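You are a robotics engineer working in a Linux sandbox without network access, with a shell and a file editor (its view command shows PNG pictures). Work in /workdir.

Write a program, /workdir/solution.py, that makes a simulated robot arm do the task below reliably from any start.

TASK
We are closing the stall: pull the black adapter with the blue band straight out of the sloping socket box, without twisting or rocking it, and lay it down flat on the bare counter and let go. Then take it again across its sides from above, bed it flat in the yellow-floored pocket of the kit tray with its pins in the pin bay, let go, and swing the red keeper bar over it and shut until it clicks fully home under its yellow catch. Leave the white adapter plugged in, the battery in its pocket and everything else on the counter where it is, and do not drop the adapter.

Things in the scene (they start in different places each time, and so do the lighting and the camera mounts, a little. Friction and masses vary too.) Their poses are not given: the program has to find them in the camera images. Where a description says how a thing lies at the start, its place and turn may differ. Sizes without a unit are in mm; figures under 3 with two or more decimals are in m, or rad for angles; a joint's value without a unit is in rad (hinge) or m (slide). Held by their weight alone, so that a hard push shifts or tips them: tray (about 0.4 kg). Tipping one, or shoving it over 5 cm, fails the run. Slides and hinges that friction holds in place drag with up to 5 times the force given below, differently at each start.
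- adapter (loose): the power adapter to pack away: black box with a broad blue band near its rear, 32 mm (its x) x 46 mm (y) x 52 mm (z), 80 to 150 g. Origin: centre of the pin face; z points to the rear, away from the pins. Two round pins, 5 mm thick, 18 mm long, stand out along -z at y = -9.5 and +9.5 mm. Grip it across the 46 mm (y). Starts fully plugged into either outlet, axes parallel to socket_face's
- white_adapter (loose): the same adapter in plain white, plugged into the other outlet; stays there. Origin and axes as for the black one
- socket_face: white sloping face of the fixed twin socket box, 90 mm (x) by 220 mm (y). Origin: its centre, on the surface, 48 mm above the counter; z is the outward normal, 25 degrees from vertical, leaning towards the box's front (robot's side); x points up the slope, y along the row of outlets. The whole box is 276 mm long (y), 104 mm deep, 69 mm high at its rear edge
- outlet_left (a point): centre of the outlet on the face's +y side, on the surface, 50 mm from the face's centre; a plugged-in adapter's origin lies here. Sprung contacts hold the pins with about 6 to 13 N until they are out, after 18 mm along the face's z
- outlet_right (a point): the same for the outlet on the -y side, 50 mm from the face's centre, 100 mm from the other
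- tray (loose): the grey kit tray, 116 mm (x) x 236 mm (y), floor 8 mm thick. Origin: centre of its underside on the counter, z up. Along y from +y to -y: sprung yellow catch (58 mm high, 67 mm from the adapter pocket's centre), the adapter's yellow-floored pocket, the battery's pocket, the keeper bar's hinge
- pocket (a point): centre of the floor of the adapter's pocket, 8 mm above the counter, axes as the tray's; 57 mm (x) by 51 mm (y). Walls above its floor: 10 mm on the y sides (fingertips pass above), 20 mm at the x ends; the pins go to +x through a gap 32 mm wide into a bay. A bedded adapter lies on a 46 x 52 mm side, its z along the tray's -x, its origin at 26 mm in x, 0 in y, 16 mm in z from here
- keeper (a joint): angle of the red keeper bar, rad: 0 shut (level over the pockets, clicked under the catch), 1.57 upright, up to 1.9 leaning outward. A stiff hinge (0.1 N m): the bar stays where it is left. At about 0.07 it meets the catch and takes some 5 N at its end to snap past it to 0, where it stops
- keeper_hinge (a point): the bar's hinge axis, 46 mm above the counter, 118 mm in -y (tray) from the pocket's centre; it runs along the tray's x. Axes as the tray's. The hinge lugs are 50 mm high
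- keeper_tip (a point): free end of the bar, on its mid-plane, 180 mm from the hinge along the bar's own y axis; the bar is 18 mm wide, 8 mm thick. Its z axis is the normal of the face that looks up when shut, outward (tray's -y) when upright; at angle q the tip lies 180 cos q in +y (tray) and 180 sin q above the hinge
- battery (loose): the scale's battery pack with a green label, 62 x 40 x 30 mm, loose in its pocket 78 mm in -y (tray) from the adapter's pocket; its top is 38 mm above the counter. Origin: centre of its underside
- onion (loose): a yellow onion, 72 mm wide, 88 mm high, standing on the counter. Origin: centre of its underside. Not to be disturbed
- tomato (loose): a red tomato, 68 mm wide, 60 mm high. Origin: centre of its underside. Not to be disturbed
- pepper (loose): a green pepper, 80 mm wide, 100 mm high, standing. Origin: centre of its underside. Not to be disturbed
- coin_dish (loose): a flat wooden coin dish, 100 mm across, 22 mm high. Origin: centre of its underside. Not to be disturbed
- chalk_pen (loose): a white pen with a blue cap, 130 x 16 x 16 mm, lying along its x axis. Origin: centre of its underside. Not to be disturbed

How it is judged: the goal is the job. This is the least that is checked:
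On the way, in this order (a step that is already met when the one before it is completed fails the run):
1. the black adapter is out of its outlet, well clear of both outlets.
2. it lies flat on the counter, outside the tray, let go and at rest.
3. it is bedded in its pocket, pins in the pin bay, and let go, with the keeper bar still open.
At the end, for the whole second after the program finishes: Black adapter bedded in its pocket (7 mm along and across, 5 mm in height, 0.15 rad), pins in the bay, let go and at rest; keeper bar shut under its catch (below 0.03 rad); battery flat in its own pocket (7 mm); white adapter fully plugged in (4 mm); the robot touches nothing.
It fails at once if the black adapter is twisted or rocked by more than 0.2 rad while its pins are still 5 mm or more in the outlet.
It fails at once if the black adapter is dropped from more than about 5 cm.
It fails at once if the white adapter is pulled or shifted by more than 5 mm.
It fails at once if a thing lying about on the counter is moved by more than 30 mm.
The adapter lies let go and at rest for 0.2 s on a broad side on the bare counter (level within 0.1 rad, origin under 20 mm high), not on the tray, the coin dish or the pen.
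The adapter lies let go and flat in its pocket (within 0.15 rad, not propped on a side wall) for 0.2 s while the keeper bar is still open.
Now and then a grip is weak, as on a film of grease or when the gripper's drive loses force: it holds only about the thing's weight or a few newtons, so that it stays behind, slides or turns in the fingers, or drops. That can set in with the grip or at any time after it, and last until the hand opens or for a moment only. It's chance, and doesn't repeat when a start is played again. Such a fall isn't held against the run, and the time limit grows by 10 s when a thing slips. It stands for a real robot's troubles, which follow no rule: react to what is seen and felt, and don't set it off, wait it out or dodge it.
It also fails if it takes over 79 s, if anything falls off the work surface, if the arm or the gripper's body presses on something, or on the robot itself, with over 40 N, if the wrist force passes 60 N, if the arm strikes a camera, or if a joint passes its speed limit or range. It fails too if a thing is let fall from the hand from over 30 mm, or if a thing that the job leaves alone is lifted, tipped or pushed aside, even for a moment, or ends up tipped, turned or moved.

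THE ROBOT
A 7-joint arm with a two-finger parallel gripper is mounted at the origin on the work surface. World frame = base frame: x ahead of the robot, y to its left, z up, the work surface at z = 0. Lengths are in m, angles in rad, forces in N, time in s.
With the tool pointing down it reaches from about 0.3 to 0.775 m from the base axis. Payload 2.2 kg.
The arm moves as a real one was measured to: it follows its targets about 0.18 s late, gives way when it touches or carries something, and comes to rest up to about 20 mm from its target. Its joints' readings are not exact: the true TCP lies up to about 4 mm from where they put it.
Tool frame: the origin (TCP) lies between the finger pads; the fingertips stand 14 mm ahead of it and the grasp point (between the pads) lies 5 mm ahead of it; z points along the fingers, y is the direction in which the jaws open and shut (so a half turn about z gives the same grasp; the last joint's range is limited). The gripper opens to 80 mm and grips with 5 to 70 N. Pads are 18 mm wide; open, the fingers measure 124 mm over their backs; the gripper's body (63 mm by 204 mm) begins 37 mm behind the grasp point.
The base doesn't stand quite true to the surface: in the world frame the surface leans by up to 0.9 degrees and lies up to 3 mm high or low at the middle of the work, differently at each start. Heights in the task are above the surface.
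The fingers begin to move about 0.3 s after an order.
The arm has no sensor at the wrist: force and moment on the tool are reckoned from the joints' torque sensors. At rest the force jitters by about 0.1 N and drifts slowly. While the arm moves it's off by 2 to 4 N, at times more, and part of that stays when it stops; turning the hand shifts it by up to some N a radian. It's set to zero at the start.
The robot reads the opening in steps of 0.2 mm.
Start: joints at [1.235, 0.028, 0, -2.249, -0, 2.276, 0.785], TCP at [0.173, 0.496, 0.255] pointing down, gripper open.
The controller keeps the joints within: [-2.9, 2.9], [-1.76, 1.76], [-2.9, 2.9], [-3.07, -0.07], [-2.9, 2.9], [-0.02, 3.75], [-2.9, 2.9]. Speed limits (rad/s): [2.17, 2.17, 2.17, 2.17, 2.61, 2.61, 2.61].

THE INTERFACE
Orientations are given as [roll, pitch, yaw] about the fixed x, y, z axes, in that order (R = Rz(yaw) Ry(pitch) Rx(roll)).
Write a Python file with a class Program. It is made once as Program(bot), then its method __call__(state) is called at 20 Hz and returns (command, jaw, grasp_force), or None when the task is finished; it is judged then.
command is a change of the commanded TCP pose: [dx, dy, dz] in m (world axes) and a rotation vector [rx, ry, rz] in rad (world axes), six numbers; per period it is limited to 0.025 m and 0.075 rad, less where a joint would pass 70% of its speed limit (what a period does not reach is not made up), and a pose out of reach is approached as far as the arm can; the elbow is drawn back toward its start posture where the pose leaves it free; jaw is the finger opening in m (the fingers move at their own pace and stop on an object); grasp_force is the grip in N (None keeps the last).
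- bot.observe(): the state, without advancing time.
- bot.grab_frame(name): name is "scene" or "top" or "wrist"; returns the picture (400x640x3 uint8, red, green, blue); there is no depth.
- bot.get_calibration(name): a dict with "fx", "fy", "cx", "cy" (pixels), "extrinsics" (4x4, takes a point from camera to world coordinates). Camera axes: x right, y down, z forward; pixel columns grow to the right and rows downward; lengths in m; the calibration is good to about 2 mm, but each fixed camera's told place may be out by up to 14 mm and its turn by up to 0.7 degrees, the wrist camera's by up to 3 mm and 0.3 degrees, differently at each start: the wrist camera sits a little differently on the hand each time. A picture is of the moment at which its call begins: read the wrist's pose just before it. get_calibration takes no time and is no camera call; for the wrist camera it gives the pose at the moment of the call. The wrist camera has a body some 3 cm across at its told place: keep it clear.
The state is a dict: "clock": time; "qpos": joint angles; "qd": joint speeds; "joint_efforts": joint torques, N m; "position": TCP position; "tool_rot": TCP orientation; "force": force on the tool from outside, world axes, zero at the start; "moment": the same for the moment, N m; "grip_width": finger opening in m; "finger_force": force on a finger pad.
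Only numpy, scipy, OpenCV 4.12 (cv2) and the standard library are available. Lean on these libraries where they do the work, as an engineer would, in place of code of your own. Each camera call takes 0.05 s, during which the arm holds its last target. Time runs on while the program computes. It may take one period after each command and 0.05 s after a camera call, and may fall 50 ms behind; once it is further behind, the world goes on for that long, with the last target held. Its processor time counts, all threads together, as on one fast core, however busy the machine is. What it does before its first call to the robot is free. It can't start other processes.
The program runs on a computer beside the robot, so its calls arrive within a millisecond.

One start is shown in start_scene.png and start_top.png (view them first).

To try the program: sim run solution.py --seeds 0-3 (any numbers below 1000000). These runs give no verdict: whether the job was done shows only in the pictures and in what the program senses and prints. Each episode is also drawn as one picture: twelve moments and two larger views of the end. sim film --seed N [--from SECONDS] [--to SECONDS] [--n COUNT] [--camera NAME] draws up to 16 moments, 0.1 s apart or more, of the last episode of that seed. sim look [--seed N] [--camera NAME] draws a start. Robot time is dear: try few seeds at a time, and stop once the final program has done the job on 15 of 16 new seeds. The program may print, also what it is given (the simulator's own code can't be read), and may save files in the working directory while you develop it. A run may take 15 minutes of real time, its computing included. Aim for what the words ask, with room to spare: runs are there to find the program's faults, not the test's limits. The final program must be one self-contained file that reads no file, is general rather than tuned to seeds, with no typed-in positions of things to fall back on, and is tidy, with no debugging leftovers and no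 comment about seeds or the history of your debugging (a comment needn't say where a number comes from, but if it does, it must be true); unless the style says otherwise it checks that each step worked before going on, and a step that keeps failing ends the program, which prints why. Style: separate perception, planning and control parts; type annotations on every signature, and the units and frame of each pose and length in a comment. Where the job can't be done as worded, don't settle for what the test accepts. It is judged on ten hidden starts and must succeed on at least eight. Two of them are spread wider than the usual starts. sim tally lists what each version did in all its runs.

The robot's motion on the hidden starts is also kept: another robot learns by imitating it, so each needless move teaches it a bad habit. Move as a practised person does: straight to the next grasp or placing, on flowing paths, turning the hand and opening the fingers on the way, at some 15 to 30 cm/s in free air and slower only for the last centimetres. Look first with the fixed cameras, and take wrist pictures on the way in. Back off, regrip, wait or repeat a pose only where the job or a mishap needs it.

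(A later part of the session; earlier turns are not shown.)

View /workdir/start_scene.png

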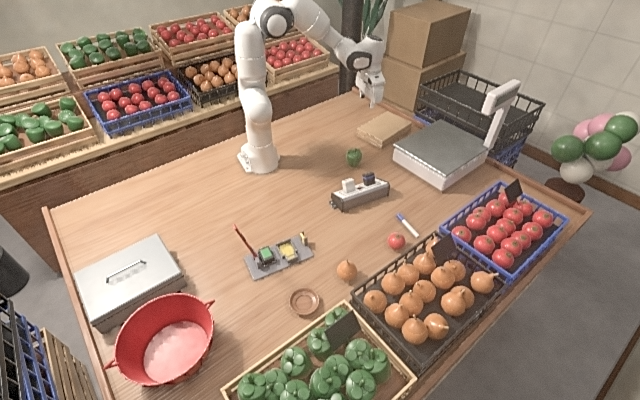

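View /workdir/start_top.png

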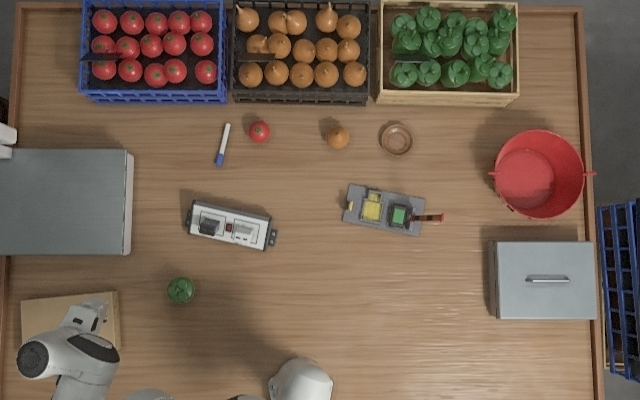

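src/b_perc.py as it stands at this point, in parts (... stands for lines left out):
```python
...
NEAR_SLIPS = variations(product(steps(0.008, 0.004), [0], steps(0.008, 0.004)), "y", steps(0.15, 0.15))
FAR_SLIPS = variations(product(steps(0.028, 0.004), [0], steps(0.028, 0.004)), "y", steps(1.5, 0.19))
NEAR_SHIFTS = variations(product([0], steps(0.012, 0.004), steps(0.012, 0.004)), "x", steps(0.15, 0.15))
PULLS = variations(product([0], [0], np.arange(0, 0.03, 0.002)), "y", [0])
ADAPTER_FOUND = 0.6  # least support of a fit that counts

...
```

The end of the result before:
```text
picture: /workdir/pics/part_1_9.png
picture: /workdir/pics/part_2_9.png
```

```bash
cd /workdir; python3 - <<'E'
p=open('src/c_plan.py').read()
a=p.index('def tray_stance');b=p.index('def toppling_way')
p=p[:a]+'''def tray_stance(scene: Scene, y: float, z: float, yaw: float = 0.0) -> Stance:
    """Upright stance on the bar's line; the TCP's y, z (m) and the yaw (rad) are in the pocket frame."""
    return pose_stance(scene.pocket @ stance_pose(np.array([0.0, y, z, yaw, 0.0, 0.0])))


def pinch_stance(scene: Scene, angle: float) -> Stance:
    """Stance that holds the bar by its edges near the tip at this angle (rad), on its way down from scene.keeper.

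    A sideways push on the steep bar would slide the tray. So down to STEEP the hand turns with the bar, which
    gives the hinge its torque as a couple; from there the bar pivots between the pads and the hand comes upright.
    """
    def pinch(angle: float, tilt: float) -> Pose:
        return grasp_pose(scene.pocket @ shift(*apply(bar_frame(angle), [0.0, 0.163, 0.0])) @ turn("z", np.pi / 2),
                          (0.0, 0.0, 0.0), tilt)

    sweep = max(0.0, scene.keeper - STEEP)
    first = sweep / 2 if within_reach(pinch(scene.keeper, sweep / 2)) else 0.0
    return pose_stance(pinch(angle, np.interp(angle, (0.3, STEEP, STEEP + sweep), (0.0, first - sweep, first))))


def way_to_bar(scene: Scene) -> list[Stance]:
    """Stances from above the pocket to just short of the pinch, the hand turning where it is clear of the bar."""
    short = raised(pinch_stance(scene, scene.keeper), 0.03)
    short[:3] += 0.03 * scene.pocket[:3, 1]
    height = apply(inverse(scene.pocket), short[:3])[2]
    return [tray_stance(scene, 0.03, 0.15, 0.3), tray_stance(scene, 0.0, height, 1.2), short]


def swing(scene: Scene, start: float, end: float) -> list[Stance]:
    """Stances that swing the pinched bar from start to end (rad), leaning on it while it is steep."""
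    return [raised(pinch_stance(scene, angle), -np.interp(angle, (0.9, STEEP), (0.0, 0.006)))
            for angle in np.linspace(start, end, 9)] if start > end else []


'''+p[b:]
p=p.replace("\n\ndef ground_height","STEEP = 1.2  # rad, of the keeper bar\n\n\ndef ground_height")
open('src/c_plan.py','w').write(p)

p=open('src/d_ctrl.py').read()
p=p.replace("GRIP_FORCE = 50.0  # N","FIRM, LIGHT = 50.0, 10.0  # N, grip\n# Which parts of the stance are trimmed: all in free motion, none while the hand is held fast by something.\nFREE, LEVEL, HELD = np.ones(6), np.array([1, 1, 0, 0, 0, 0]), np.zeros(6)")
p=p.replace("self.trimming = True  # off while the hand is held fast by something","self.trimming = FREE").replace("        self.jaw = OPEN  # m\n","        self.jaw = OPEN  # m\n        self.grip = FIRM  # N\n").replace("self.jaw, GRIP_FORCE","self.jaw, self.grip")
p=p.replace('''        if self.trimming:
            due = np.mean([next(stance for time, stance in reversed(self.orders) if time <= self.state["clock"] - delay)
                           for delay in self.DELAYS], axis=0)
            error = due - pose_stance(self.tool)
            error[3] = wrap(error[3])
            self.trim += self.TRIM_RATE * (error - self.trim)
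''','''        due = np.mean([next(stance for time, stance in reversed(self.orders) if time <= self.state["clock"] - delay)
                       for delay in self.DELAYS], axis=0)
        error = due - pose_stance(self.tool)
        error[3] = wrap(error[3])
        self.trim += self.TRIM_RATE * self.trimming * (error - self.trim)
''')
p=p.replace('''        if not self.trimming:
            self.free_forces.clear()
        self.free_forces.append(self.force)
        return bool(np.linalg.norm(self.force - self.free_forces[0]) > BUMP_FORCE)''','''        if self.trimming is not FREE:
            self.free_forces.clear()
        self.free_forces.append(self.force)
        forces = np.array(self.free_forces)
        return bool(np.linalg.norm(forces[-3:] - forces[0], axis=1).min() > BUMP_FORCE)''').replace("BUMP_FORCE = 20.0  # N","BUMP_FORCE = 15.0  # N, kept up for three periods")
p=p.replace("trimming = True","trimming = FREE").replace("trimming = False","trimming = HELD")
p=p.replace('''        self.force = np.asarray(state["force"])''','''        self.squeeze = float(state["finger_force"])  # N\n        self.force = np.asarray(state["force"])''')
open('src/d_ctrl.py','w').write(p)

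p=open('src/e_job.py').read()
p=p.replace("arm.trimming = self.unplugged = True","arm.trimming, self.unplugged = FREE, True").replace("arm.jaw, arm.trimming = OPEN, True","arm.jaw, arm.trimming = OPEN, FREE").replace("trimming = True","trimming = FREE").replace("trimming = False","trimming = HELD").replace('arm.state["finger_force"]',"arm.squeeze")
p=p.replace('''class Job:''','''class WeakGrip(Mishap):
    """The grip has proved weak while the adapter still rests where it was taken."""


class Job:''')
p=p.replace('''            except Mishap as mishap:
''','''            except WeakGrip as mishap:
                self.report(str(mishap))
                self.arm.halt()
                yield from self.let_go(OPEN)
                step = self.take if self.unplugged else self.unplug
            except Mishap as mishap:
''')
p=p.replace('''                return Mishap("the fingers have lost the adapter")
''','''                return Mishap("the fingers have lost the adapter")
            if self.arm.squeeze < FIRM / 3 and np.linalg.norm(self.arm.tool[:3, 3] - self.gripped_at) < 0.003:
                return WeakGrip("the grip has lost its force")
''').replace('''        self.grasp = (False''','''        self.gripped_at = np.zeros(3)  # m, world: the TCP when the fingers last closed on it
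        self.grasp = (False''').replace('''        yield from self.arm.close()
''','''        yield from self.arm.close()
        self.gripped_at = self.arm.tool[:3, 3]
''')
a=p.index("        start, outward, depth");b=p.index("        yield from arm.move(end, SLOW)")
p=p[:a]+'''        depth = self.drawn_out()
        end = arm.lead + np.r_[0.06 * scene.face[:3, 2], 0, 0, 0]
        yield from self.pull(end, 0.008)
        fit = plugged_adapter(self.look(), scene.outlet(scene.side))
        if fit.support > ADAPTER_FOUND and self.drawn_out() - drawn_out(scene, fit.pose) > 0.005:
            raise WeakGrip("the adapter slips through the fingers and stays plugged in")
        yield from self.pull(end, 0.030)
        self.check_hold(self.look())
'''+p[b:]
p=p.replace("        depth = self.drawn_out()\n","")
p=p.replace('''        self.adapter = fit.pose
        self.adapter = scene.outlet(scene.side) @ shift(z=max(0.0, self.drawn_out()))''','''        self.adapter = scene.outlet(scene.side) @ shift(z=max(0.0, drawn_out(scene, fit.pose)))''')
a=p.index("    def drawn_out");b=p.index("    def grip(")
p=p[:a]+p[b:]
p=p.replace("self.drawn_out()","drawn_out(scene, self.adapter)")
p=p.replace('''    def let_go(''','''    def pull(self, end: Stance, distance: float) -> Steps:
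        """Pull towards end until the hand has come distance (m) from where it gripped."""
        def there() -> bool:
            return bool(np.linalg.norm(self.arm.tool[:3, 3] - self.gripped_at) > distance)

        if not ((yield from self.arm.follow([end], 0.05, there)) or (yield from self.arm.until(there, 1.0))):
            raise JobError("the adapter is stuck in its outlet")

    def let_go(''')
p=p.replace("tray_stance(scene, bar_overlap(scene.keeper, 0.15) + 0.010, 0.15), FAST)\n","tray_stance(scene, bar_overlap(scene.keeper, 0.1) + 0.010, 0.1), BRISK)\n")
a=p.index("    def shut_keeper");b=p.index("    # ---- Steps after a mishap")
p=p[:a]+'''    def approach_keeper(self) -> Steps:
        """Bring the open fingers to the tip of the bar, measuring its angle on the way."""
        arm, scene = self.arm, self.scene
        arm.jaw = 0.05
        yield from arm.follow(way_to_bar(scene), FAST)
        yield from arm.move(raised(pinch_stance(scene, scene.keeper), 0.015), BRISK)
        scene.keeper = keeper_angle(self.look(), scene.pocket, scene.keeper + steps(0.1, 0.01))
        return self.shut_keeper

    def shut_keeper(self) -> Steps:
        """Pinch the bar, swing it over and press it past its catch."""
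        arm, scene = self.arm, self.scene
        yield from arm.move(pinch_stance(scene, scene.keeper), SLOW)
        yield from arm.arrive(0.007)
        yield from arm.close()
        home = pinch_stance(scene, 0.0)
        if arm.opening > 0.012:
            arm.trimming = LEVEL
            yield from arm.follow(swing(scene, scene.keeper, STEEP), 0.13)
            arm.grip = LIGHT
            yield from arm.follow(swing(scene, min(scene.keeper, STEEP), 0.18), BRISK)
            arm.grip = FIRM
            yield from arm.touch_down(home, 15.0, 0.03, 0.04)
        short = arm.tool[2, 3] - home[2]
        yield from arm.release(0.04)
        yield from arm.move(raised(arm.lead, 0.06), BRISK)
        yield from arm.arrive(0.015)
        scene.keeper = keeper_angle(self.look(), scene.pocket, np.arange(-0.02, 2.0, 0.01))
        if short < 0.005 and scene.keeper < 0.04:
            return None
        self.report("the keeper bar is not home")
        return self.shut_keeper

'''+p[b:]
p=p.replace('''        self.adapter = fit.pose
        return self.shut_keeper''','''        self.adapter = fit.pose
        return self.approach_keeper''').replace("            return self.shut_keeper\n        if abs","            return self.approach_keeper\n        if abs")
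p=p.replace("TRIES = 4","TRIES = 5")
open('src/e_job.py','w').write(p)
p=open('src/c_plan.py').read()
p=p.replace('''def top_grasp(''','''def drawn_out(scene: Scene, adapter: Pose) -> float:
    """How far (m) the adapter's pin face stands off the socket face."""
    return float(apply(inverse(scene.face), adapter[:3, 3])[2])


def top_grasp(''',1)
open('src/c_plan.py','w').write(p)
p=open('src/b_perc.py').read()
p=p.replace("np.arange(0, 0.03, 0.002)","np.arange(0, 0.024, 0.002)")
open('src/b_perc.py','w').write(p)
p=open('sm.py').read()
p=p.replace("ims.append(np.hstack([v['rgb'][40:360,120:600,::-1],","ims.append(np.hstack([cv2.resize(v['rgb'][:,:,::-1],(512,320)),")
open('sm.py','w').write(p)
E
sh run.sh 9; python3 sm.py 9; cp m.png m2.png; python3 ev.py 9 16.5 30 2
```

View /workdir/m.png

```text
seed 9: ran (38.78 s, 0.23 s of it while the program computed)
  peaks (forces smoothed over 0.04 s; joint_speed as a share of its limit): {'wrist_N': 20.03, 'joint_speed': 0.67}
  printed:
    24.7 s: the keeper bar is not home
    27.6 s: the keeper bar is not home
    30.8 s: the keeper bar is not home
    34.0 s: the keeper bar is not home
    37.3 s: the keeper bar is not home
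    Stopped: the step 'shut_keeper' keeps failing.
seed 9 drawn, picture: /workdir/pics/film_28_9.png
9 T 37.3 q ['1.739', '1.759', '0.120', '0.14', '0.14', '0.14', '0.14'] tray moved [ 2.7 -7.2] -0.0deg bed [ 1.4 -1.1  1.7] 0.5deg dF {'approa': 4.8, 'unplug': 5.1, 'lay_do': 3.6, 'take': 3.1, 'bed': 4.6, 'shut_k': 30.7}
     update_soc .99 .96 .90 | plugged_ad .87 .84 | held_adapt .94 .96 .78 .79 .81 | resting_ad .81 .77 | update_tra .64 .58 .55
0.00 v0 keeper_angle 7ms 1.7399999999999964
0.00 == ['approach_socket']
2.62 v1 update_socket 17ms True sup 0.99 n 144 [592.3 159.4  47.5] [ -2.  -24.9   8.3]
2.92 v2 update_socket 3ms True sup 0.96 n 136 [591.5 161.1  46.5] [ -2.7 -24.7   8.9]
2.92 == ['unplug']
3.27 v3 update_socket 1ms True sup 0.90 n 114 [591.4 162.3  46.8] [ -2.7 -24.7   9. ]
3.27 v3 plugged_adapter 6ms sup 0.87 n 111 [573.5 211.2  68. ] zaxis [-0.433 -0.021  0.901]
5.38 v4 plugged_adapter 2ms sup 0.84 n 36 [569.8 212.1  76.8] zaxis [-0.414 -0.012  0.91 ]
5.72 v5 held_adapter 7ms sup 0.94 n 72 [-0.1  0.1 10.4] zaxis [-0.771 -0.001 -0.636]
5.72 v5 choose_spot 10ms (array([ 0.419916  , -0.00839944,  1.28      ]), 0.11889260936182848)
5.72 == ['lay_down']
8.12 v6 held_adapter 6ms sup 0.96 n 74 [0.2 0.  9.7] zaxis [-0.765 -0.    -0.644]
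9.72 v6 choose_top_grasp 2ms (False, 0.0)
10.68 == ['take']
10.97 v7 resting_adapter 11ms sup 0.81 n 136 [426.8  -6.5  15.2] zaxis [-0.289 -0.957  0.035]
12.53 == ['bed']
14.03 v8 held_adapter 10ms sup 0.78 n 56 [ 1.5  0.  10. ] zaxis [-1.     0.002 -0.005]
14.03 v8 update_tray 7ms True sup 0.64 n 89 [ 599.  -107.5    5.3] [-0.6  0.3 -8.3]
14.38 v9 held_adapter 6ms sup 0.79 n 57 [1.7 0.1 9.4] zaxis [-1.     0.003 -0.007]
14.38 v9 update_tray 0ms True sup 0.58 n 74 [ 599.1 -105.9    5.3] [-0.6  0.4 -7.9]
14.78 v10 held_adapter 6ms sup 0.81 n 58 [1.6 0.  9.7] zaxis [-1.     0.003 -0.006]
14.78 v10 update_tray 4ms True sup 0.55 n 56 [ 599.  -106.3    5. ] [-0.6  0.7 -7.7]
16.82 v11 resting_adapter 5ms sup 0.77 n 80 [ 600.4 -107.4   22.7] zaxis [-0.992  0.126  0.009]
16.82 == ['approach_keeper']
18.68 v12 keeper_angle 1ms 1.7599999999999965
18.68 == ['shut_keeper']
24.68 v13 keeper_angle 15ms 0.12000000000000001
27.57 v14 keeper_angle 15ms 0.14
30.77 v15 keeper_angle 13ms 0.14
34.02 v16 keeper_angle 15ms 0.14
37.27 v17 keeper_angle 13ms 0.14
37.27 == []
16.52 bed/move/follow          [ 600.4 -107.6   34.1] e [ 2.8 -1.2  0.1] [-0.1 -0.2 -0. ] trim [ 3.8 -1.3  0.6] F [-4.  -2.3 -0.5] w 57.9 0 qd 0.1
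16.62 bed/move/follow          [ 600.6 -107.    34.3] e [ 3.  -0.6 -2.2] [-0.1 -0.2  0. ] trim [ 2.9 -1.2  1.4] F [-4.2 -2.8 -1.6] w 58.1 0 qd 0.1
16.73 bed/move/follow          [ 601.4 -106.    36.6] e [ 3.8  0.4 -4.6] [-0.2 -0.3  0.1] trim [ 1.8 -1.3  2.9] F [-4.2 -3.4 -2.4] w 58.1 0 qd 0.1
16.82 approach_keeper/follow   [ 602.7 -104.8   43.2] e [ 4.9  1.2 -5.2] [-0.2 -0.3  0.2] trim [ 0.3 -1.7  4.6] F [-4.1 -3.2 -2.8] w 58.1 0 qd 0.2
16.98 approach_keeper/follow   [ 605.3 -103.1   61.8] e [ 6.8  0.8 -2.9] [-0.1 -0.2  0.1] trim [-2.  -2.1  4.9] F [-3.8 -4.  -3.4] w 58.1 0 qd 0.3
17.07 approach_keeper/follow   [ 606.8 -101.3   78.4] e [ 7.2 -0.3 -0.7] [-0.1 -0.1  0.4] trim [-4.1 -2.   4.3] F [-4.3 -4.4 -3.8] w 58.1 0 qd 0.4
17.18 approach_keeper/follow   [608.  -97.1  98.2] e [ 7.1 -0.3  2.6] [-0.2 -0.   0.4] trim [-6.1 -1.7  3.8] F [-2.7 -3.9 -3.9] w 58.1 0 qd 0.4
17.27 approach_keeper/follow   [608.3 -90.1 118.4] e [6. 1. 5.] [-0.2 -0.   0.3] trim [-7.8 -2.2  2.1] F [-3.6 -2.8 -3.1] w 52.4 0 qd 0.5
17.38 approach_keeper/follow   [607.2 -83.8 137. ] e [3.8 1.3 5.6] [-0.2 -0.  -0.1] trim [-8.8 -2.6  0.4] F [-2.1 -3.3 -1.5] w 50.4 0 qd 0.8
17.48 approach_keeper/follow   [605.3 -80.4 152.3] e [1.1 0.3 4.7] [-0.1  0.  -0.4] trim [-8.9 -2.7 -1. ] F [-1.9 -1.2  0.3] w 49.9 0 qd 1.0
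17.57 approach_keeper/follow   [603.4 -80.5 163.9] e [-1.2 -0.8  2.7] [-0.1  0.1 -0.5] trim [-8.5 -2.5 -1.7] F [-2.9 -2.2 -0.8] w 49.9 0 qd 1.1
17.68 approach_keeper/follow   [602.3 -83.1 173.2] e [-2.1 -1.4  0.5] [-0.1 -0.  -0.4] trim [-7.8 -2.1 -1.7] F [-2.1 -2.  -0.6] w 49.9 0 qd 1.1
17.77 approach_keeper/follow   [601.8 -86.7 182. ] e [-2.4 -1.6 -1. ] [-0.1 -0.2 -0.3] trim [-7.1 -1.6 -1.3] F [-2.  -1.5 -0. ] w 49.9 0 qd 1.2
17.88 approach_keeper/follow   [600.7 -90.  191.4] e [-3.1 -1.4 -1.9] [-0.1 -0.3 -0.1] trim [-6.2 -1.2 -0.7] F [-1.6 -1.4 -2.7] w 49.9 0 qd 1.1
17.98 approach_keeper/follow   [599.7 -92.9 201.8] e [-3.8 -0.8 -1.7] [-0.1 -0.3 -0. ] trim [-5.1 -1.  -0.2] F [-1.7 -0.7 -1.8] w 49.9 0 qd 1.1
18.07 approach_keeper/follow   [599.4 -95.8 212.9] e [-3.7 -0.1 -0.8] [-0.1 -0.2  0. ] trim [-4.  -1.  -0.1] F [ 0.1 -1.3 -2.2] w 49.9 0 qd 1.1
18.18 approach_keeper/follow   [ 599.3 -100.   223.4] e [-3.3 -0.  -0.1] [-0.1 -0.2 -0.1] trim [-3.1 -1.2 -0.1] F [-1.1  0.6 -1.4] w 49.9 0 qd 1.1
18.27 approach_keeper/follow   [ 598.4 -108.2  231.1] e [-3.3 -1.1 -0.5] [-0.5 -0.  -0.3] trim [-2.2 -0.9 -0.1] F [-0.3  0.9 -0.8] w 49.9 0 qd 1.1
18.38 approach_keeper/follow   [ 596.8 -120.9  234.8] e [-3.3 -1.6 -1.7] [-0.8  0.1 -0.3] trim [-1.2 -0.5  0.4] F [-0.8  1.1 -1.4] w 49.9 0 qd 1.3
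18.48 roach_keeper/move/follow [ 594.6 -137.6  236.5] e [-3.2 -1.5 -2. ] [-0.8  0.2 -0.1] trim [-0.4 -0.2  1. ] F [-0.   2.1 -3.6] w 49.9 0 qd 1.4
18.57 roach_keeper/move/follow [ 590.8 -156.9  238.6] e [-4.4 -1.6 -0.3] [-0.9  0.2  0.2] trim [0.9 0.3 1. ] F [ 0.7  1.4 -1.3] w 49.9 0 qd 1.4
18.68 shut_keeper/move/follow  [ 585.7 -176.7  240.1] e [-6.7 -1.5  1. ] [-0.9  0.7  0.3] trim [3.  0.7 0.6] F [-0.4  1.1 -2.9] w 49.9 0 qd 1.3
18.82 shut_keeper/move/follow  [ 581.5 -204.8  239.7] e [-6.7  0.6  1.8] [-0.9  1.1 -0.2] trim [5.4 1.4 0. ] F [-0.3  0.8 -0.5] w 49.9 0 qd 0.8
18.93 shut_keeper/arrive/until [ 580.6 -220.2  235.6] e [-5.   3.6  1.2] [-0.8  1.  -0.3] trim [ 6.8  1.2 -0.2] F [-1.8  0.7  0.7] w 49.9 0 qd 0.6
19.02 shut_keeper/arrive/until [ 580.8 -234.4  227.8] e [-2.9  3.8 -1. ] [-0.4  0.7 -0.4] trim [ 7.5 -0.3  0.1] F [-0.6 -1.2  0. ] w 49.9 0 qd 0.4
19.12 shut_keeper/arrive/until [ 580.9 -244.5  218.5] e [-1.6  2.6 -3.5] [ 0.   0.6 -0.3] trim [ 7.9 -0.8  1.3] F [-0.1 -1.1 -0.6] w 49.9 0 qd 0.3
19.23 shut_keeper/close/until  [ 581.3 -250.2  211.3] e [-0.6  1.1 -4.6] [ 0.4  0.6 -0.2] trim [ 8.  -0.9  2.8] F [ 0.7 -0.4 -1.1] w 49.9 0 qd 0.2
19.32 shut_keeper/close/until  [ 582.3 -252.5  207.9] e [ 0.7  0.2 -3.9] [ 0.5  0.6 -0.1] trim [ 7.7 -0.9  3.9] F [ 0.9 -0.3 -1.8] w 49.9 0 qd 0.1
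19.43 shut_keeper/close/until  [ 583.4 -252.6  207.8] e [ 1.8  0.5 -2. ] [ 0.4  0.4 -0. ] trim [ 7.2 -1.   4.4] F [ 0.3 -0.1 -1.7] w 49.9 0 qd 0.0
19.52 shut_keeper/close/until  [ 584.7 -252.   208.7] e [ 3.1  1.2 -0.7] [0.3 0.3 0.1] trim [ 6.2 -1.4  4.5] F [ 0.3 -0.6 -1.6] w 49.9 0 qd 0.0
19.62 shut_keeper/close/until  [ 585.4 -251.7  209. ] e [ 3.8  1.4 -0.3] [0.3 0.1 0.1] trim [ 5.  -1.8  4.6] F [ 0.1 -0.4 -1.7] w 43.8 0 qd 0.0
19.73 shut_keeper/close/until  [ 585.6 -252.3  209.2] e [ 4.   0.9 -0.2] [0.3 0.1 0. ] trim [ 3.9 -2.1  4.6] F [ 0.1 -0.5 -1.7] w 34.3 0 qd 0.0
19.82 shut_keeper/close/until  [ 585.4 -253.3  209.2] e [ 3.8 -0.1 -0.2] [ 0.2 -0.  -0. ] trim [ 2.8 -2.   4.7] F [ 0.4 -0.3 -1.6] w 24.3 0 qd 0.0
19.93 shut_keeper/close/until  [ 585.  -254.2  209.3] e [ 3.4 -1.  -0.1] [ 0.2 -0.  -0.1] trim [ 1.9 -1.6  4.7] F [ 0.8  0.9 -2.3] w 17.5 50 qd 0.0
20.02 shut_keeper/follow       [ 585.  -254.1  209.3] e [ 3.4 -1.  -0.1] [ 0.3 -0.1 -0.1] trim [ 0.9 -1.4  4.7] F [ 0.5  0.1 -3.6] w 17.5 50 qd 0.0
20.12 shut_keeper/follow       [ 585.  -254.1  209.3] e [ 3.4 -0.9 -0.1] [ 0.3 -0.1 -0.1] trim [-0.1 -1.1  4.7] F [ 0.7 -0.2 -3.1] w 17.5 50 qd 0.0
20.23 shut_keeper/follow       [ 585.1 -254.   209.2] e [ 3.4 -0.9  0.1] [ 0.3 -0.1 -0.1] trim [-1.  -0.8  4.7] F [-0.5 -1.7 -0.9] w 17.5 50 qd 0.0
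20.32 shut_keeper/follow       [ 585.  -253.7  209.2] e [ 3.2 -2.   1.1] [ 0.4 -0.3  0. ] trim [-1.9 -0.1  4.7] F [ 1.  -2.8  0.7] w 17.5 50 qd 0.2
20.43 shut_keeper/follow       [ 585.  -251.9  209.6] e [ 2.6 -4.6  2.9] [ 0.6 -0.7  0.2] trim [-2.6  1.5  4.7] F [ 0.  -3.8  3.2] w 17.5 50 qd 0.3
20.52 shut_keeper/follow       [ 586.1 -243.9  210.8] e [ 2.5 -5.2  5.1] [ 0.7 -0.8  0.1] trim [-3.3  3.1  4.7] F [-0.2 -6.7  3.9] w 17.5 50 qd 0.6
20.62 shut_keeper/follow       [ 588.1 -230.1  212. ] e [ 2.9 -3.1  6.5] [ 0.8 -0.7  0.1] trim [-4.2  3.9  4.7] F [ 0.5 -4.2  3.9] w 17.5 50 qd 0.9
20.73 shut_keeper/follow       [ 590.1 -213.8  212.1] e [3.1 0.4 6.8] [ 0.6 -0.8  0.1] trim [-5.1  3.6  4.7] F [ 2.2 -3.7  3. ] w 17.5 50 qd 1.0
20.82 shut_keeper/follow       [ 591.7 -197.4  210.4] e [3.  4.  6.4] [ 0.4 -0.8  0.4] trim [-5.9  2.2  4.7] F [ 1.3 -4.2  4.3] w 17.9 10 qd 1.0
20.93 shut_keeper/follow       [ 593.1 -182.7  207.6] e [2.8 6.1 5.7] [ 0.5 -0.9  0.5] trim [-6.7  0.3  4.7] F [ 2.7 -3.2  3.7] w 17.9 10 qd 1.0
21.02 shut_keeper/follow       [ 594.5 -169.6  203.9] e [2.4 6.1 5.4] [ 0.8 -1.1  0.5] trim [-7.4 -1.5  4.7] F [ 2.9 -2.4  3. ] w 17.9 10 qd 0.8
21.12 shut_keeper/follow       [ 594.7 -157.4  199.6] e [0.8 4.5 5.5] [ 1.1 -1.2  0.7] trim [-7.5 -2.6  4.7] F [ 1.7 -2.   0.1] w 17.9 10 qd 0.4
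21.23 shut_keeper/follow       [ 594.  -144.6  194.4] e [-1.8  2.7  6. ] [ 1.3 -1.1  0.9] trim [-6.9 -3.3  4.7] F [ 1.2 -1.2  0.2] w 17.9 10 qd 0.2
21.32 shut_keeper/follow       [ 593.7 -133.2  188.3] e [-3.9 -0.2  7. ] [ 0.7 -1.1  1.2] trim [-5.6 -3.1  4.7] F [ 1.5 -1.1  2.1] w 17.9 10 qd 0.2
21.43 shut_keeper/follow       [ 594.6 -121.5  180.2] e [-4.7 -1.7  7.6] [ 0.3 -1.1  1.2] trim [-4.2 -2.5  4.7] F [0.8 0.5 3.8] w 17.9 10 qd 0.3
21.52 shut_keeper/follow       [ 595.6 -109.5  170. ] e [-5.2 -1.6  7.7] [ 0.1 -1.1  0.9] trim [-2.7 -2.1  4.7] F [-0.2  2.1  3.2] w 17.9 10 qd 0.3
21.62 shut_keeper/follow       [596.6 -97.7 157.9] e [-5.4 -0.3  7.4] [ 0.  -0.9  0.6] trim [-1.1 -2.1  4.7] F [-0.8  1.6  3.2] w 17.9 10 qd 0.3
21.73 keeper/touch_down/follow [597.5 -86.7 144. ] e [-5.6  1.5  6.4] [-0.  -0.7  0.6] trim [ 0.5 -2.6  4.7] F [-2.7  1.9  3.1] w 17.9 10 qd 0.3
21.82 keeper/touch_down/follow [598.7 -77.8 130.4] e [-5.3  2.5  6.6] [-0.3 -0.5  0.8] trim [ 2.  -3.5  4.7] F [-2.5  2.6  5.2] w 17.5 50 qd 0.3
21.93 keeper/touch_down/follow [599.8 -71.1 117.7] e [-4.9  2.8  8.4] [-0.5 -0.6  0.7] trim [ 3.4 -4.3  4.7] F [-3.1  3.2  4.9] w 17.5 50 qd 0.3
22.02 keeper/touch_down/follow [600.7 -65.9 105.3] e [-4.5  3.  10.2] [-0.6 -0.7  0.7] trim [ 4.6 -5.3  4.7] F [-1.4  2.9  4.8] w 17.5 50 qd 0.3
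22.12 keeper/touch_down/follow [601.7 -62.6  94.4] e [-3.8  3.  11.4] [-0.6 -0.9  0.6] trim [ 5.7 -6.2  4.7] F [-1.4  4.1  4.6] w 17.5 50 qd 0.2
22.23 keeper/touch_down/follow [603.1 -61.8  86.3] e [-2.6  2.1 11.8] [-0.5 -0.9  0.5] trim [ 6.3 -6.7  4.7] F [-1.9  3.4  4.5] w 17.5 50 qd 0.2
22.32 keeper/touch_down/follow [604.4 -61.6  80.8] e [-1.3  1.4 11.9] [-0.4 -0.9  0.4] trim [ 6.6 -7.1  4.7] F [-2.5  2.6  3.9] w 17.5 50 qd 0.1
22.43 keeper/touch_down/follow [605.2 -61.6  76.8] e [-0.4  1.1 12.1] [-0.3 -0.8  0.3] trim [ 6.7 -7.4  4.7] F [-2.3  3.3  3.8] w 17.5 50 qd 0.1
22.52 keeper/touch_down/follow [605.8 -61.4  73.3] e [ 0.1  1.  12.5] [-0.2 -0.8  0.3] trim [ 6.6 -7.7  4.7] F [-1.5  3.1  4.2] w 17.5 50 qd 0.1
22.62 keeper/touch_down/follow [606.1 -61.2  69.7] e [ 0.5  0.8 13. ] [-0.1 -0.8  0.3] trim [ 6.5 -7.9  4.7] F [-1.5  2.5  4.6] w 17.5 50 qd 0.1
22.73 keeper/touch_down/follow [606.3 -61.   65.9] e [ 0.7  0.7 13.2] [-0.  -0.9  0.3] trim [ 6.2 -8.1  4.7] F [-1.4  2.5  4.4] w 17.5 50 qd 0.1
22.82 keeper/touch_down/follow [606.5 -60.9  62. ] e [ 0.9  0.6 13.2] [ 0.  -0.9  0.3] trim [ 6.  -8.2  4.7] F [-1.4  2.3  5.1] w 17.5 50 qd 0.1
22.93 keeper/touch_down/follow [606.6 -61.   58. ] e [ 1.   0.3 13.2] [ 0.1 -1.   0.3] trim [ 5.7 -8.3  4.7] F [-1.7  2.5  4.6] w 17.5 50 qd 0.1
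23.02 keeper/touch_down/follow [606.7 -61.2  53.9] e [ 1.1  0.2 13.1] [ 0.1 -1.   0.4] trim [ 5.4 -8.4  4.7] F [-3.5  3.3  9.9] w 17.5 50 qd 0.1
23.12 keeper/touch_down/follow [606.9 -61.2  52.7] e [ 1.3  0.1 16. ] [ 0.  -1.1  0.4] trim [ 5.  -8.4  4.7] F [-3.7  3.2  8.8] w 17.5 50 qd 0.0
23.23 _keeper/touch_down/until [607.  -61.3  52.6] e [ 1.4  0.  19.8] [-0.  -1.1  0.3] trim [ 4.6 -8.4  4.7] F [-4.3  3.5 10.1] w 17.5 50 qd 0.0
23.32 _keeper/touch_down/until [607.1 -61.3  51.4] e [ 1.4  0.  22.6] [-0.  -1.2  0.3] trim [ 4.2 -8.4  4.7] F [-3.6  3.6  9.8] w 17.5 50 qd 0.1
23.43 _keeper/touch_down/until [607.  -61.1  47.7] e [ 1.3  0.2 22.8] [-0.  -1.3  0.4] trim [ 3.8 -8.5  4.7] F [-1.2  4.3  5.8] w 17.5 50 qd 0.1
23.52 hut_keeper/release/until [607.1 -61.1  41.5] e [ 1.5  0.2 20.1] [-0.  -1.4  0.4] trim [ 3.6 -8.5  4.7] F [-9.2  4.2 29.2] w 17.3 50 qd 0.1
23.62 hut_keeper/release/until [608.1 -61.6  42.5] e [ 2.5 -0.3 23.6] [-0.  -1.6  0.3] trim [ 3.6 -8.5  4.7] F [-2.5  2.7  6.8] w 17.3 50 qd 0.0
23.73 hut_keeper/release/until [607.5 -62.   42.8] e [ 0.4 -0.9  1.4] [ 0.1 -1.3  0.3] trim [ 3.6 -8.5  4.7] F [0.2 2.3 0. ] w 17.3 50 qd 0.1
23.82 hut_keeper/release/until [607.3 -62.5  42.8] e [ 0.2 -1.4  1.4] [ 0.1 -1.3  0.4] trim [ 3.6 -8.5  4.7] F [-0.2  2.6  0.3] w 17.3 50 qd 0.0
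23.93 shut_keeper/move/follow  [607.1 -63.8  42.8] e [-0.  -2.7  1.3] [ 0.1 -1.2  0.4] trim [ 3.6 -7.9  4.4] F [-0.6  0.8 -1.5] w 23.6 0 qd 0.0
24.02 shut_keeper/move/follow  [606.8 -66.1  42.7] e [-0.3 -5.   1.2] [ 0.  -1.2  0.4] trim [ 3.7 -6.2  4. ] F [-0.2  0.1 -1.4] w 33.1 0 qd 0.0
24.12 shut_keeper/move/follow  [606.6 -67.   42.8] e [-0.5 -5.8  1.3] [ 0.  -1.1  0.3] trim [ 3.9 -4.5  3.7] F [-0.4 -0.  -2.6] w 39.0 0 qd 0.1
24.23 shut_keeper/move/follow  [608.2 -66.3  44.7] e [ 1.1 -5.2  1.6] [ 0.  -1.   0.2] trim [ 3.5 -3.   3.3] F [-0.8 -0.4 -3.3] w 40.0 0 qd 0.1
24.32 shut_keeper/arrive/until [610.1 -64.6  49.9] e [ 3.  -3.4  1.4] [ 0.1 -0.8  0.2] trim [ 2.5 -2.1  3. ] F [-0.1 -0.6 -3.5] w 40.0 0 qd 0.2
24.43 shut_keeper/arrive/until [610.4 -62.2  59.2] e [ 3.4 -1.1  0.1] [ 0.1 -0.4  0.3] trim [ 1.5 -2.   3.2] F [ 0.7  0.4 -3.6] w 40.0 0 qd 0.3
24.52 shut_keeper/arrive/until [610.7 -60.5  72.4] e [ 3.6  0.6 -0.9] [0.2 0.1 0.2] trim [ 0.5 -2.3  3.5] F [ 0.3 -0.4 -2.9] w 40.0 0 qd 0.3
24.62 shut_keeper/arrive/until [611.2 -60.   86.2] e [ 4.1  1.2 -0.7] [0.2 0.3 0.2] trim [-0.7 -2.7  3.5] F [ 0.5 -0.7 -2.8] w 40.0 0 qd 0.3
24.77 shut_keeper/move/follow  [611.5 -61.   99.6] e [4.4 0.1 0.7] [ 0.1  0.3 -0. ] trim [-2.2 -2.7  3.2] F [ 1.2  0.3 -0.2] w 40.0 0 qd 0.1
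24.88 shut_keeper/move/follow  [610.5 -61.9 101.4] e [ 3.4 -0.8  1. ] [ 0.1  0.3 -0.1] trim [-3.2 -2.4  2.9] F [ 0.2  0.6 -0.7] w 40.0 0 qd 0.0
24.98 shut_keeper/move/follow  [608.3 -62.4  99.8] e [ 1.2 -1.2 -1. ] [ 0.1  0.5 -0.2] trim [-3.3 -2.   3.3] F [-0.1  0.4  0.1] w 40.0 0 qd 0.1
25.07 shut_keeper/move/follow  [605.4 -62.3  97.1] e [-1.6 -1.1 -1.3] [ 0.1  0.8 -0.2] trim [-2.7 -1.7  3.7] F [-0.6 -0.1 -0.3] w 40.0 0 qd 0.1
25.18 shut_keeper/arrive/until [602.8 -61.8  93.1] e [-4.  -0.4 -0.7] [ 0.1  0.8 -0.1] trim [-1.4 -1.7  3.7] F [-0.6  0.8  0.6] w 40.0 0 qd 0.1
25.27 shut_keeper/arrive/until [601.7 -61.3  87.8] e [-4.8  0.4  0.3] [ 0.   0.6 -0.1] trim [ 0.  -1.8  3.6] F [-0.7  0.6  0.2] w 40.0 0 qd 0.2
25.38 shut_keeper/arrive/until [602.3 -61.2  81.9] e [-3.9  0.7  1.4] [ 0.   0.2 -0.1] trim [ 1.1 -2.   3.2] F [-1.   1.2  0.1] w 40.0 0 qd 0.2
25.48 shut_keeper/arrive/until [603.1 -61.5  76.6] e [-2.9  0.5  2.3] [-0.  -0.2 -0.1] trim [ 1.9 -2.2  2.5] F [-0.2 -0.3 -0.4] w 40.0 0 qd 0.2
25.57 shut_keeper/close/until  [603.2 -62.   72.6] e [-2.6  0.2  2.8] [-0.1 -0.3 -0.1] trim [ 2.6 -2.2  1.7] F [-0.6 -0.4 -0.4] w 40.0 0 qd 0.1
25.68 shut_keeper/close/until  [602.9 -62.4  70.4] e [-2.9 -0.1  2.7] [-0.1 -0.3 -0.2] trim [ 3.4 -2.2  1. ] F [-0.4 -0.2 -0.1] w 40.0 0 qd 0.0
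25.77 shut_keeper/close/until  [602.6 -62.5  69.5] e [-3.1 -0.2  2.5] [-0.1 -0.2 -0.2] trim [ 4.4 -2.1  0.3] F [-0.4 -0.5  0.2] w 40.0 0 qd 0.0
25.88 shut_keeper/close/until  [603.  -62.3  69.2] e [-2.7  0.   2.2] [-0.1 -0.2 -0.1] trim [ 5.1 -2.1 -0.3] F [-0.9 -0.7 -0.1] w 40.0 0 qd 0.0
25.98 shut_keeper/close/until  [603.7 -61.9  68.7] e [-2.1  0.4  1.7] [-0.1 -0.2 -0.1] trim [ 5.7 -2.3 -0.8] F [-1.1 -0.8 -0.3] w 33.8 0 qd 0.0
26.07 shut_keeper/close/until  [604.3 -61.6  67.8] e [-1.4  0.7  0.8] [-0.1 -0.2 -0.1] trim [ 6.  -2.5 -1. ] F [-1.3 -0.4 -0.1] w 24.3 0 qd 0.0
26.18 shut_keeper/close/until  [604.8 -61.6  66.8] e [-0.9  0.7 -0.2] [-0.1 -0.2 -0.1] trim [ 6.3 -2.7 -0.9] F [-1.3 -0.4 -0.3] w 14.3 0 qd 0.0
26.27 shut_keeper/close/until  [605.2 -61.9  66. ] e [-0.6  0.4 -1. ] [-0.1 -0.2 -0.1] trim [ 6.4 -2.8 -0.5] F [-1.6 -0.2 -0.1] w 4.3 0 qd 0.0
26.38 shut_keeper/close/until  [605.5 -62.3  65.5] e [-0.2 -0.  -1.5] [-0.1 -0.2 -0.1] trim [ 6.5 -2.8 -0.1] F [-1.5  0.2 -0.1] w 0.5 0 qd 0.0
26.48 hut_keeper/release/until [606.  -62.6  65.6] e [ 0.3 -0.3 -1.4] [-0.1 -0.2 -0.1] trim [ 6.5 -2.8 -0.1] F [-1.4  0.5 -0.6] w 0.5 0 qd 0.0
26.57 hut_keeper/release/until [606.5 -62.7  66. ] e [ 0.7 -0.4 -1. ] [-0.1 -0.2 -0.1] trim [ 6.5 -2.8 -0.1] F [-1.4  0.3 -0.9] w 0.5 0 qd 0.0
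26.68 hut_keeper/release/until [606.8 -62.8  66.3] e [ 1.  -0.5 -0.7] [-0.1 -0.3 -0.1] trim [ 6.5 -2.8 -0.1] F [-1.7  0.3 -1. ] w 0.5 0 qd 0.0
26.77 hut_keeper/release/until [606.9 -62.8  66.3] e [ 1.1 -0.5 -0.7] [-0.1 -0.3 -0.1] trim [ 6.5 -2.8 -0.1] F [-1.8  0.5 -1. ] w 2.7 0 qd 0.0
26.88 shut_keeper/move/follow  [606.8 -62.9  66.3] e [ 1.1 -0.6 -0.7] [-0.1 -0.3 -0.1] trim [ 6.  -2.5  0.2] F [-1.8  0.5 -1.1] w 11.3 0 qd 0.0
26.98 shut_keeper/move/follow  [606.9 -63.   66.4] e [ 1.1 -0.7 -0.6] [-0.1 -0.3 -0.2] trim [ 5.7 -2.3  0.4] F [-2.1  0.6 -1.2] w 21.1 0 qd 0.0
27.07 shut_keeper/move/follow  [607.6 -63.1  67. ] e [ 1.8 -0.8 -0.5] [-0.1 -0.3 -0.2] trim [ 5.2 -2.1  0.6] F [-2.2  0.5 -1. ] w 31.1 0 qd 0.0
27.18 shut_keeper/arrive/until [609.  -63.3  69.3] e [ 3.2 -1.  -1.4] [-0.1 -0.3 -0.1] trim [ 4.1 -1.8  1.1] F [-2.3  0.4 -2.1] w 38.6 0 qd 0.1
27.27 shut_keeper/arrive/until [609.3 -63.4  75.4] e [ 3.5 -1.1 -3.3] [-0.1 -0.1 -0.1] trim [ 3.1 -1.5  2.4] F [-2.8 -0.2 -2.6] w 39.7 0 qd 0.2
27.38 shut_keeper/arrive/until [609.5 -63.6  87.2] e [ 3.8 -1.3 -4.3] [-0.1  0.1 -0. ] trim [ 2.  -1.1  3.7] F [-0.7  0.2 -2.5] w 40.0 0 qd 0.3
27.48 shut_keeper/arrive/until [609.9 -63.8 102.7] e [ 4.2 -1.5 -3.2] [-0.   0.3 -0. ] trim [ 0.8 -0.6  4.5] F [ 1.4  1.  -2.8] w 40.0 0 qd 0.3
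27.57 shut_keeper/move/follow  [610.3 -63.6 117.1] e [ 4.5 -1.3 -0.5] [ 0.   0.3 -0. ] trim [-0.5 -0.3  4.3] F [-0.2  0.8 -1.6] w 40.0 0 qd 0.2
27.73 shut_keeper/move/follow  [610.3 -62.9 128.2] e [ 4.5 -0.6  2.3] [ 0.1  0.2 -0. ] trim [-2.1 -0.1  3.3] F [ 0.9  0.2 -2. ] w 40.0 0 qd 0.1
27.82 shut_keeper/move/follow  [609.  -62.4 128.1] e [ 3.3 -0.1  1.4] [ 0.1  0.3 -0. ] trim [-2.9 -0.1  2.8] F [ 1.7 -0.2 -2.3] w 40.0 0 qd 0.0
27.93 shut_keeper/move/follow  [606.1 -62.  125.4] e [0.3 0.3 0. ] [0.1 0.6 0. ] trim [-2.8 -0.2  2.9] F [ 1.4 -0.5 -1. ] w 40.0 0 qd 0.1
28.02 shut_keeper/move/follow  [602.9 -61.6 121.4] e [-2.8  0.8 -0.5] [0.1 0.8 0. ] trim [-1.8 -0.4  3. ] F [ 0.   0.  -0.9] w 40.0 0 qd 0.1
28.12 shut_keeper/move/follow  [601.2 -61.3 115.8] e [-4.5  1.1 -0.5] [0.2 0.7 0. ] trim [-0.4 -0.8  3.1] F [-1.  -0.  -0.7] w 40.0 0 qd 0.2
28.23 shut_keeper/move/follow  [601.3 -61.3 109.4] e [-4.5  1.1 -0.1] [0.2 0.4 0. ] trim [ 0.9 -1.1  3.1] F [-0.9 -0.6 -0.2] w 40.0 0 qd 0.2
28.32 shut_keeper/move/follow  [602.3 -61.7 103. ] e [-3.5  0.8  0.5] [ 0.1  0.  -0. ] trim [ 1.8 -1.3  3. ] F [-0.7 -0.   0.6] w 40.0 0 qd 0.2
28.43 shut_keeper/arrive/until [602.9 -62.   96.6] e [-2.9  0.5  1.1] [ 0.1 -0.2 -0. ] trim [ 2.6 -1.4  2.6] F [-0.3  0.2  1.7] w 40.0 0 qd 0.2
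28.52 shut_keeper/arrive/until [602.7 -62.   90. ] e [-3.   0.6  1.5] [ 0.1 -0.3 -0. ] trim [ 3.4 -1.6  2.1] F [0.1 0.6 0.9] w 40.0 0 qd 0.1
28.62 shut_keeper/arrive/until [602.2 -61.5  83.4] e [-3.5  1.1  1.7] [ 0.1 -0.3  0. ] trim [ 4.5 -1.9  1.7] F [-0.2  0.9 -0.4] w 40.0 0 qd 0.1
28.73 shut_keeper/arrive/until [602.4 -61.1  77.8] e [-3.3  1.6  1.9] [ 0.1 -0.2  0.1] trim [ 5.4 -2.4  1.2] F [-0.9 -0.3 -0.8] w 40.0 0 qd 0.1
28.82 shut_keeper/close/until  [603.4 -60.9  74.2] e [-2.3  1.7  2. ] [ 0.1 -0.2  0.1] trim [ 6.  -2.9  0.6] F [-1.1  0.2 -0.5] w 40.0 0 qd 0.1
28.93 shut_keeper/close/until  [604.7 -61.3  72.5] e [-1.   1.4  1.9] [ 0.  -0.2  0.1] trim [ 6.2 -3.3  0.1] F [-1.4  0.4 -1.4] w 40.0 0 qd 0.1
29.02 shut_keeper/close/until  [605.9 -62.   71.9] e [0.2 0.7 1.7] [-0.  -0.2  0.1] trim [ 6.1 -3.5 -0.4] F [-1.5  0.7 -1.8] w 40.0 0 qd 0.0
29.12 shut_keeper/close/until  [606.5 -62.7  71.6] e [ 0.7 -0.   1.4] [-0.  -0.2  0. ] trim [ 5.9 -3.4 -0.7] F [-0.9  0.6 -1.9] w 37.9 0 qd 0.0
29.23 shut_keeper/close/until  [606.6 -63.1  71.2] e [ 0.8 -0.4  1. ] [-0.1 -0.2 -0. ] trim [ 5.6 -3.2 -1. ] F [-0.9  0.9 -1.6] w 29.1 0 qd 0.0
29.32 shut_keeper/close/until  [606.4 -63.2  70.7] e [ 0.6 -0.5  0.5] [-0.1 -0.2 -0. ] trim [ 5.5 -3.1 -1.1] F [-0.8  1.  -1.6] w 19.3 0 qd 0.0
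29.43 shut_keeper/close/until  [606.2 -63.1  70.3] e [ 0.5 -0.4  0. ] [-0.1 -0.1 -0. ] trim [ 5.3 -3.  -1.1] F [-0.6  0.8 -1.6] w 9.3 0 qd 0.0
29.52 shut_keeper/close/until  [606.1 -62.9  69.9] e [ 0.3 -0.2 -0.3] [-0.1 -0.1  0. ] trim [ 5.3 -2.9 -1. ] F [-0.8  0.6 -1.4] w 1.6 0 qd 0.0
29.62 hut_keeper/release/until [606.  -62.8  69.8] e [ 0.3 -0.1 -0.4] [-0.1 -0.1  0. ] trim [ 5.2 -2.9 -0.9] F [-0.5  0.1 -1.1] w 0.5 0 qd 0.0
29.73 hut_keeper/release/until [606.  -62.7  69.8] e [ 0.3  0.  -0.4] [-0.1 -0.1  0. ] trim [ 5.2 -2.9 -0.9] F [-0.6  0.1 -1.2] w 0.5 0 qd 0.0
29.82 hut_keeper/release/until [606.  -62.6  69.8] e [ 0.3  0.1 -0.4] [-0.1 -0.1  0. ] trim [ 5.2 -2.9 -0.9] F [-0.6  0.1 -1.2] w 0.5 0 qd 0.0
29.93 hut_keeper/release/until [606.  -62.6  69.8] e [ 0.3  0.1 -0.4] [-0.1 -0.1  0. ] trim [ 5.2 -2.9 -0.9] F [-0.6  0.  -1.1] w 0.5 0 qd 0.0
```

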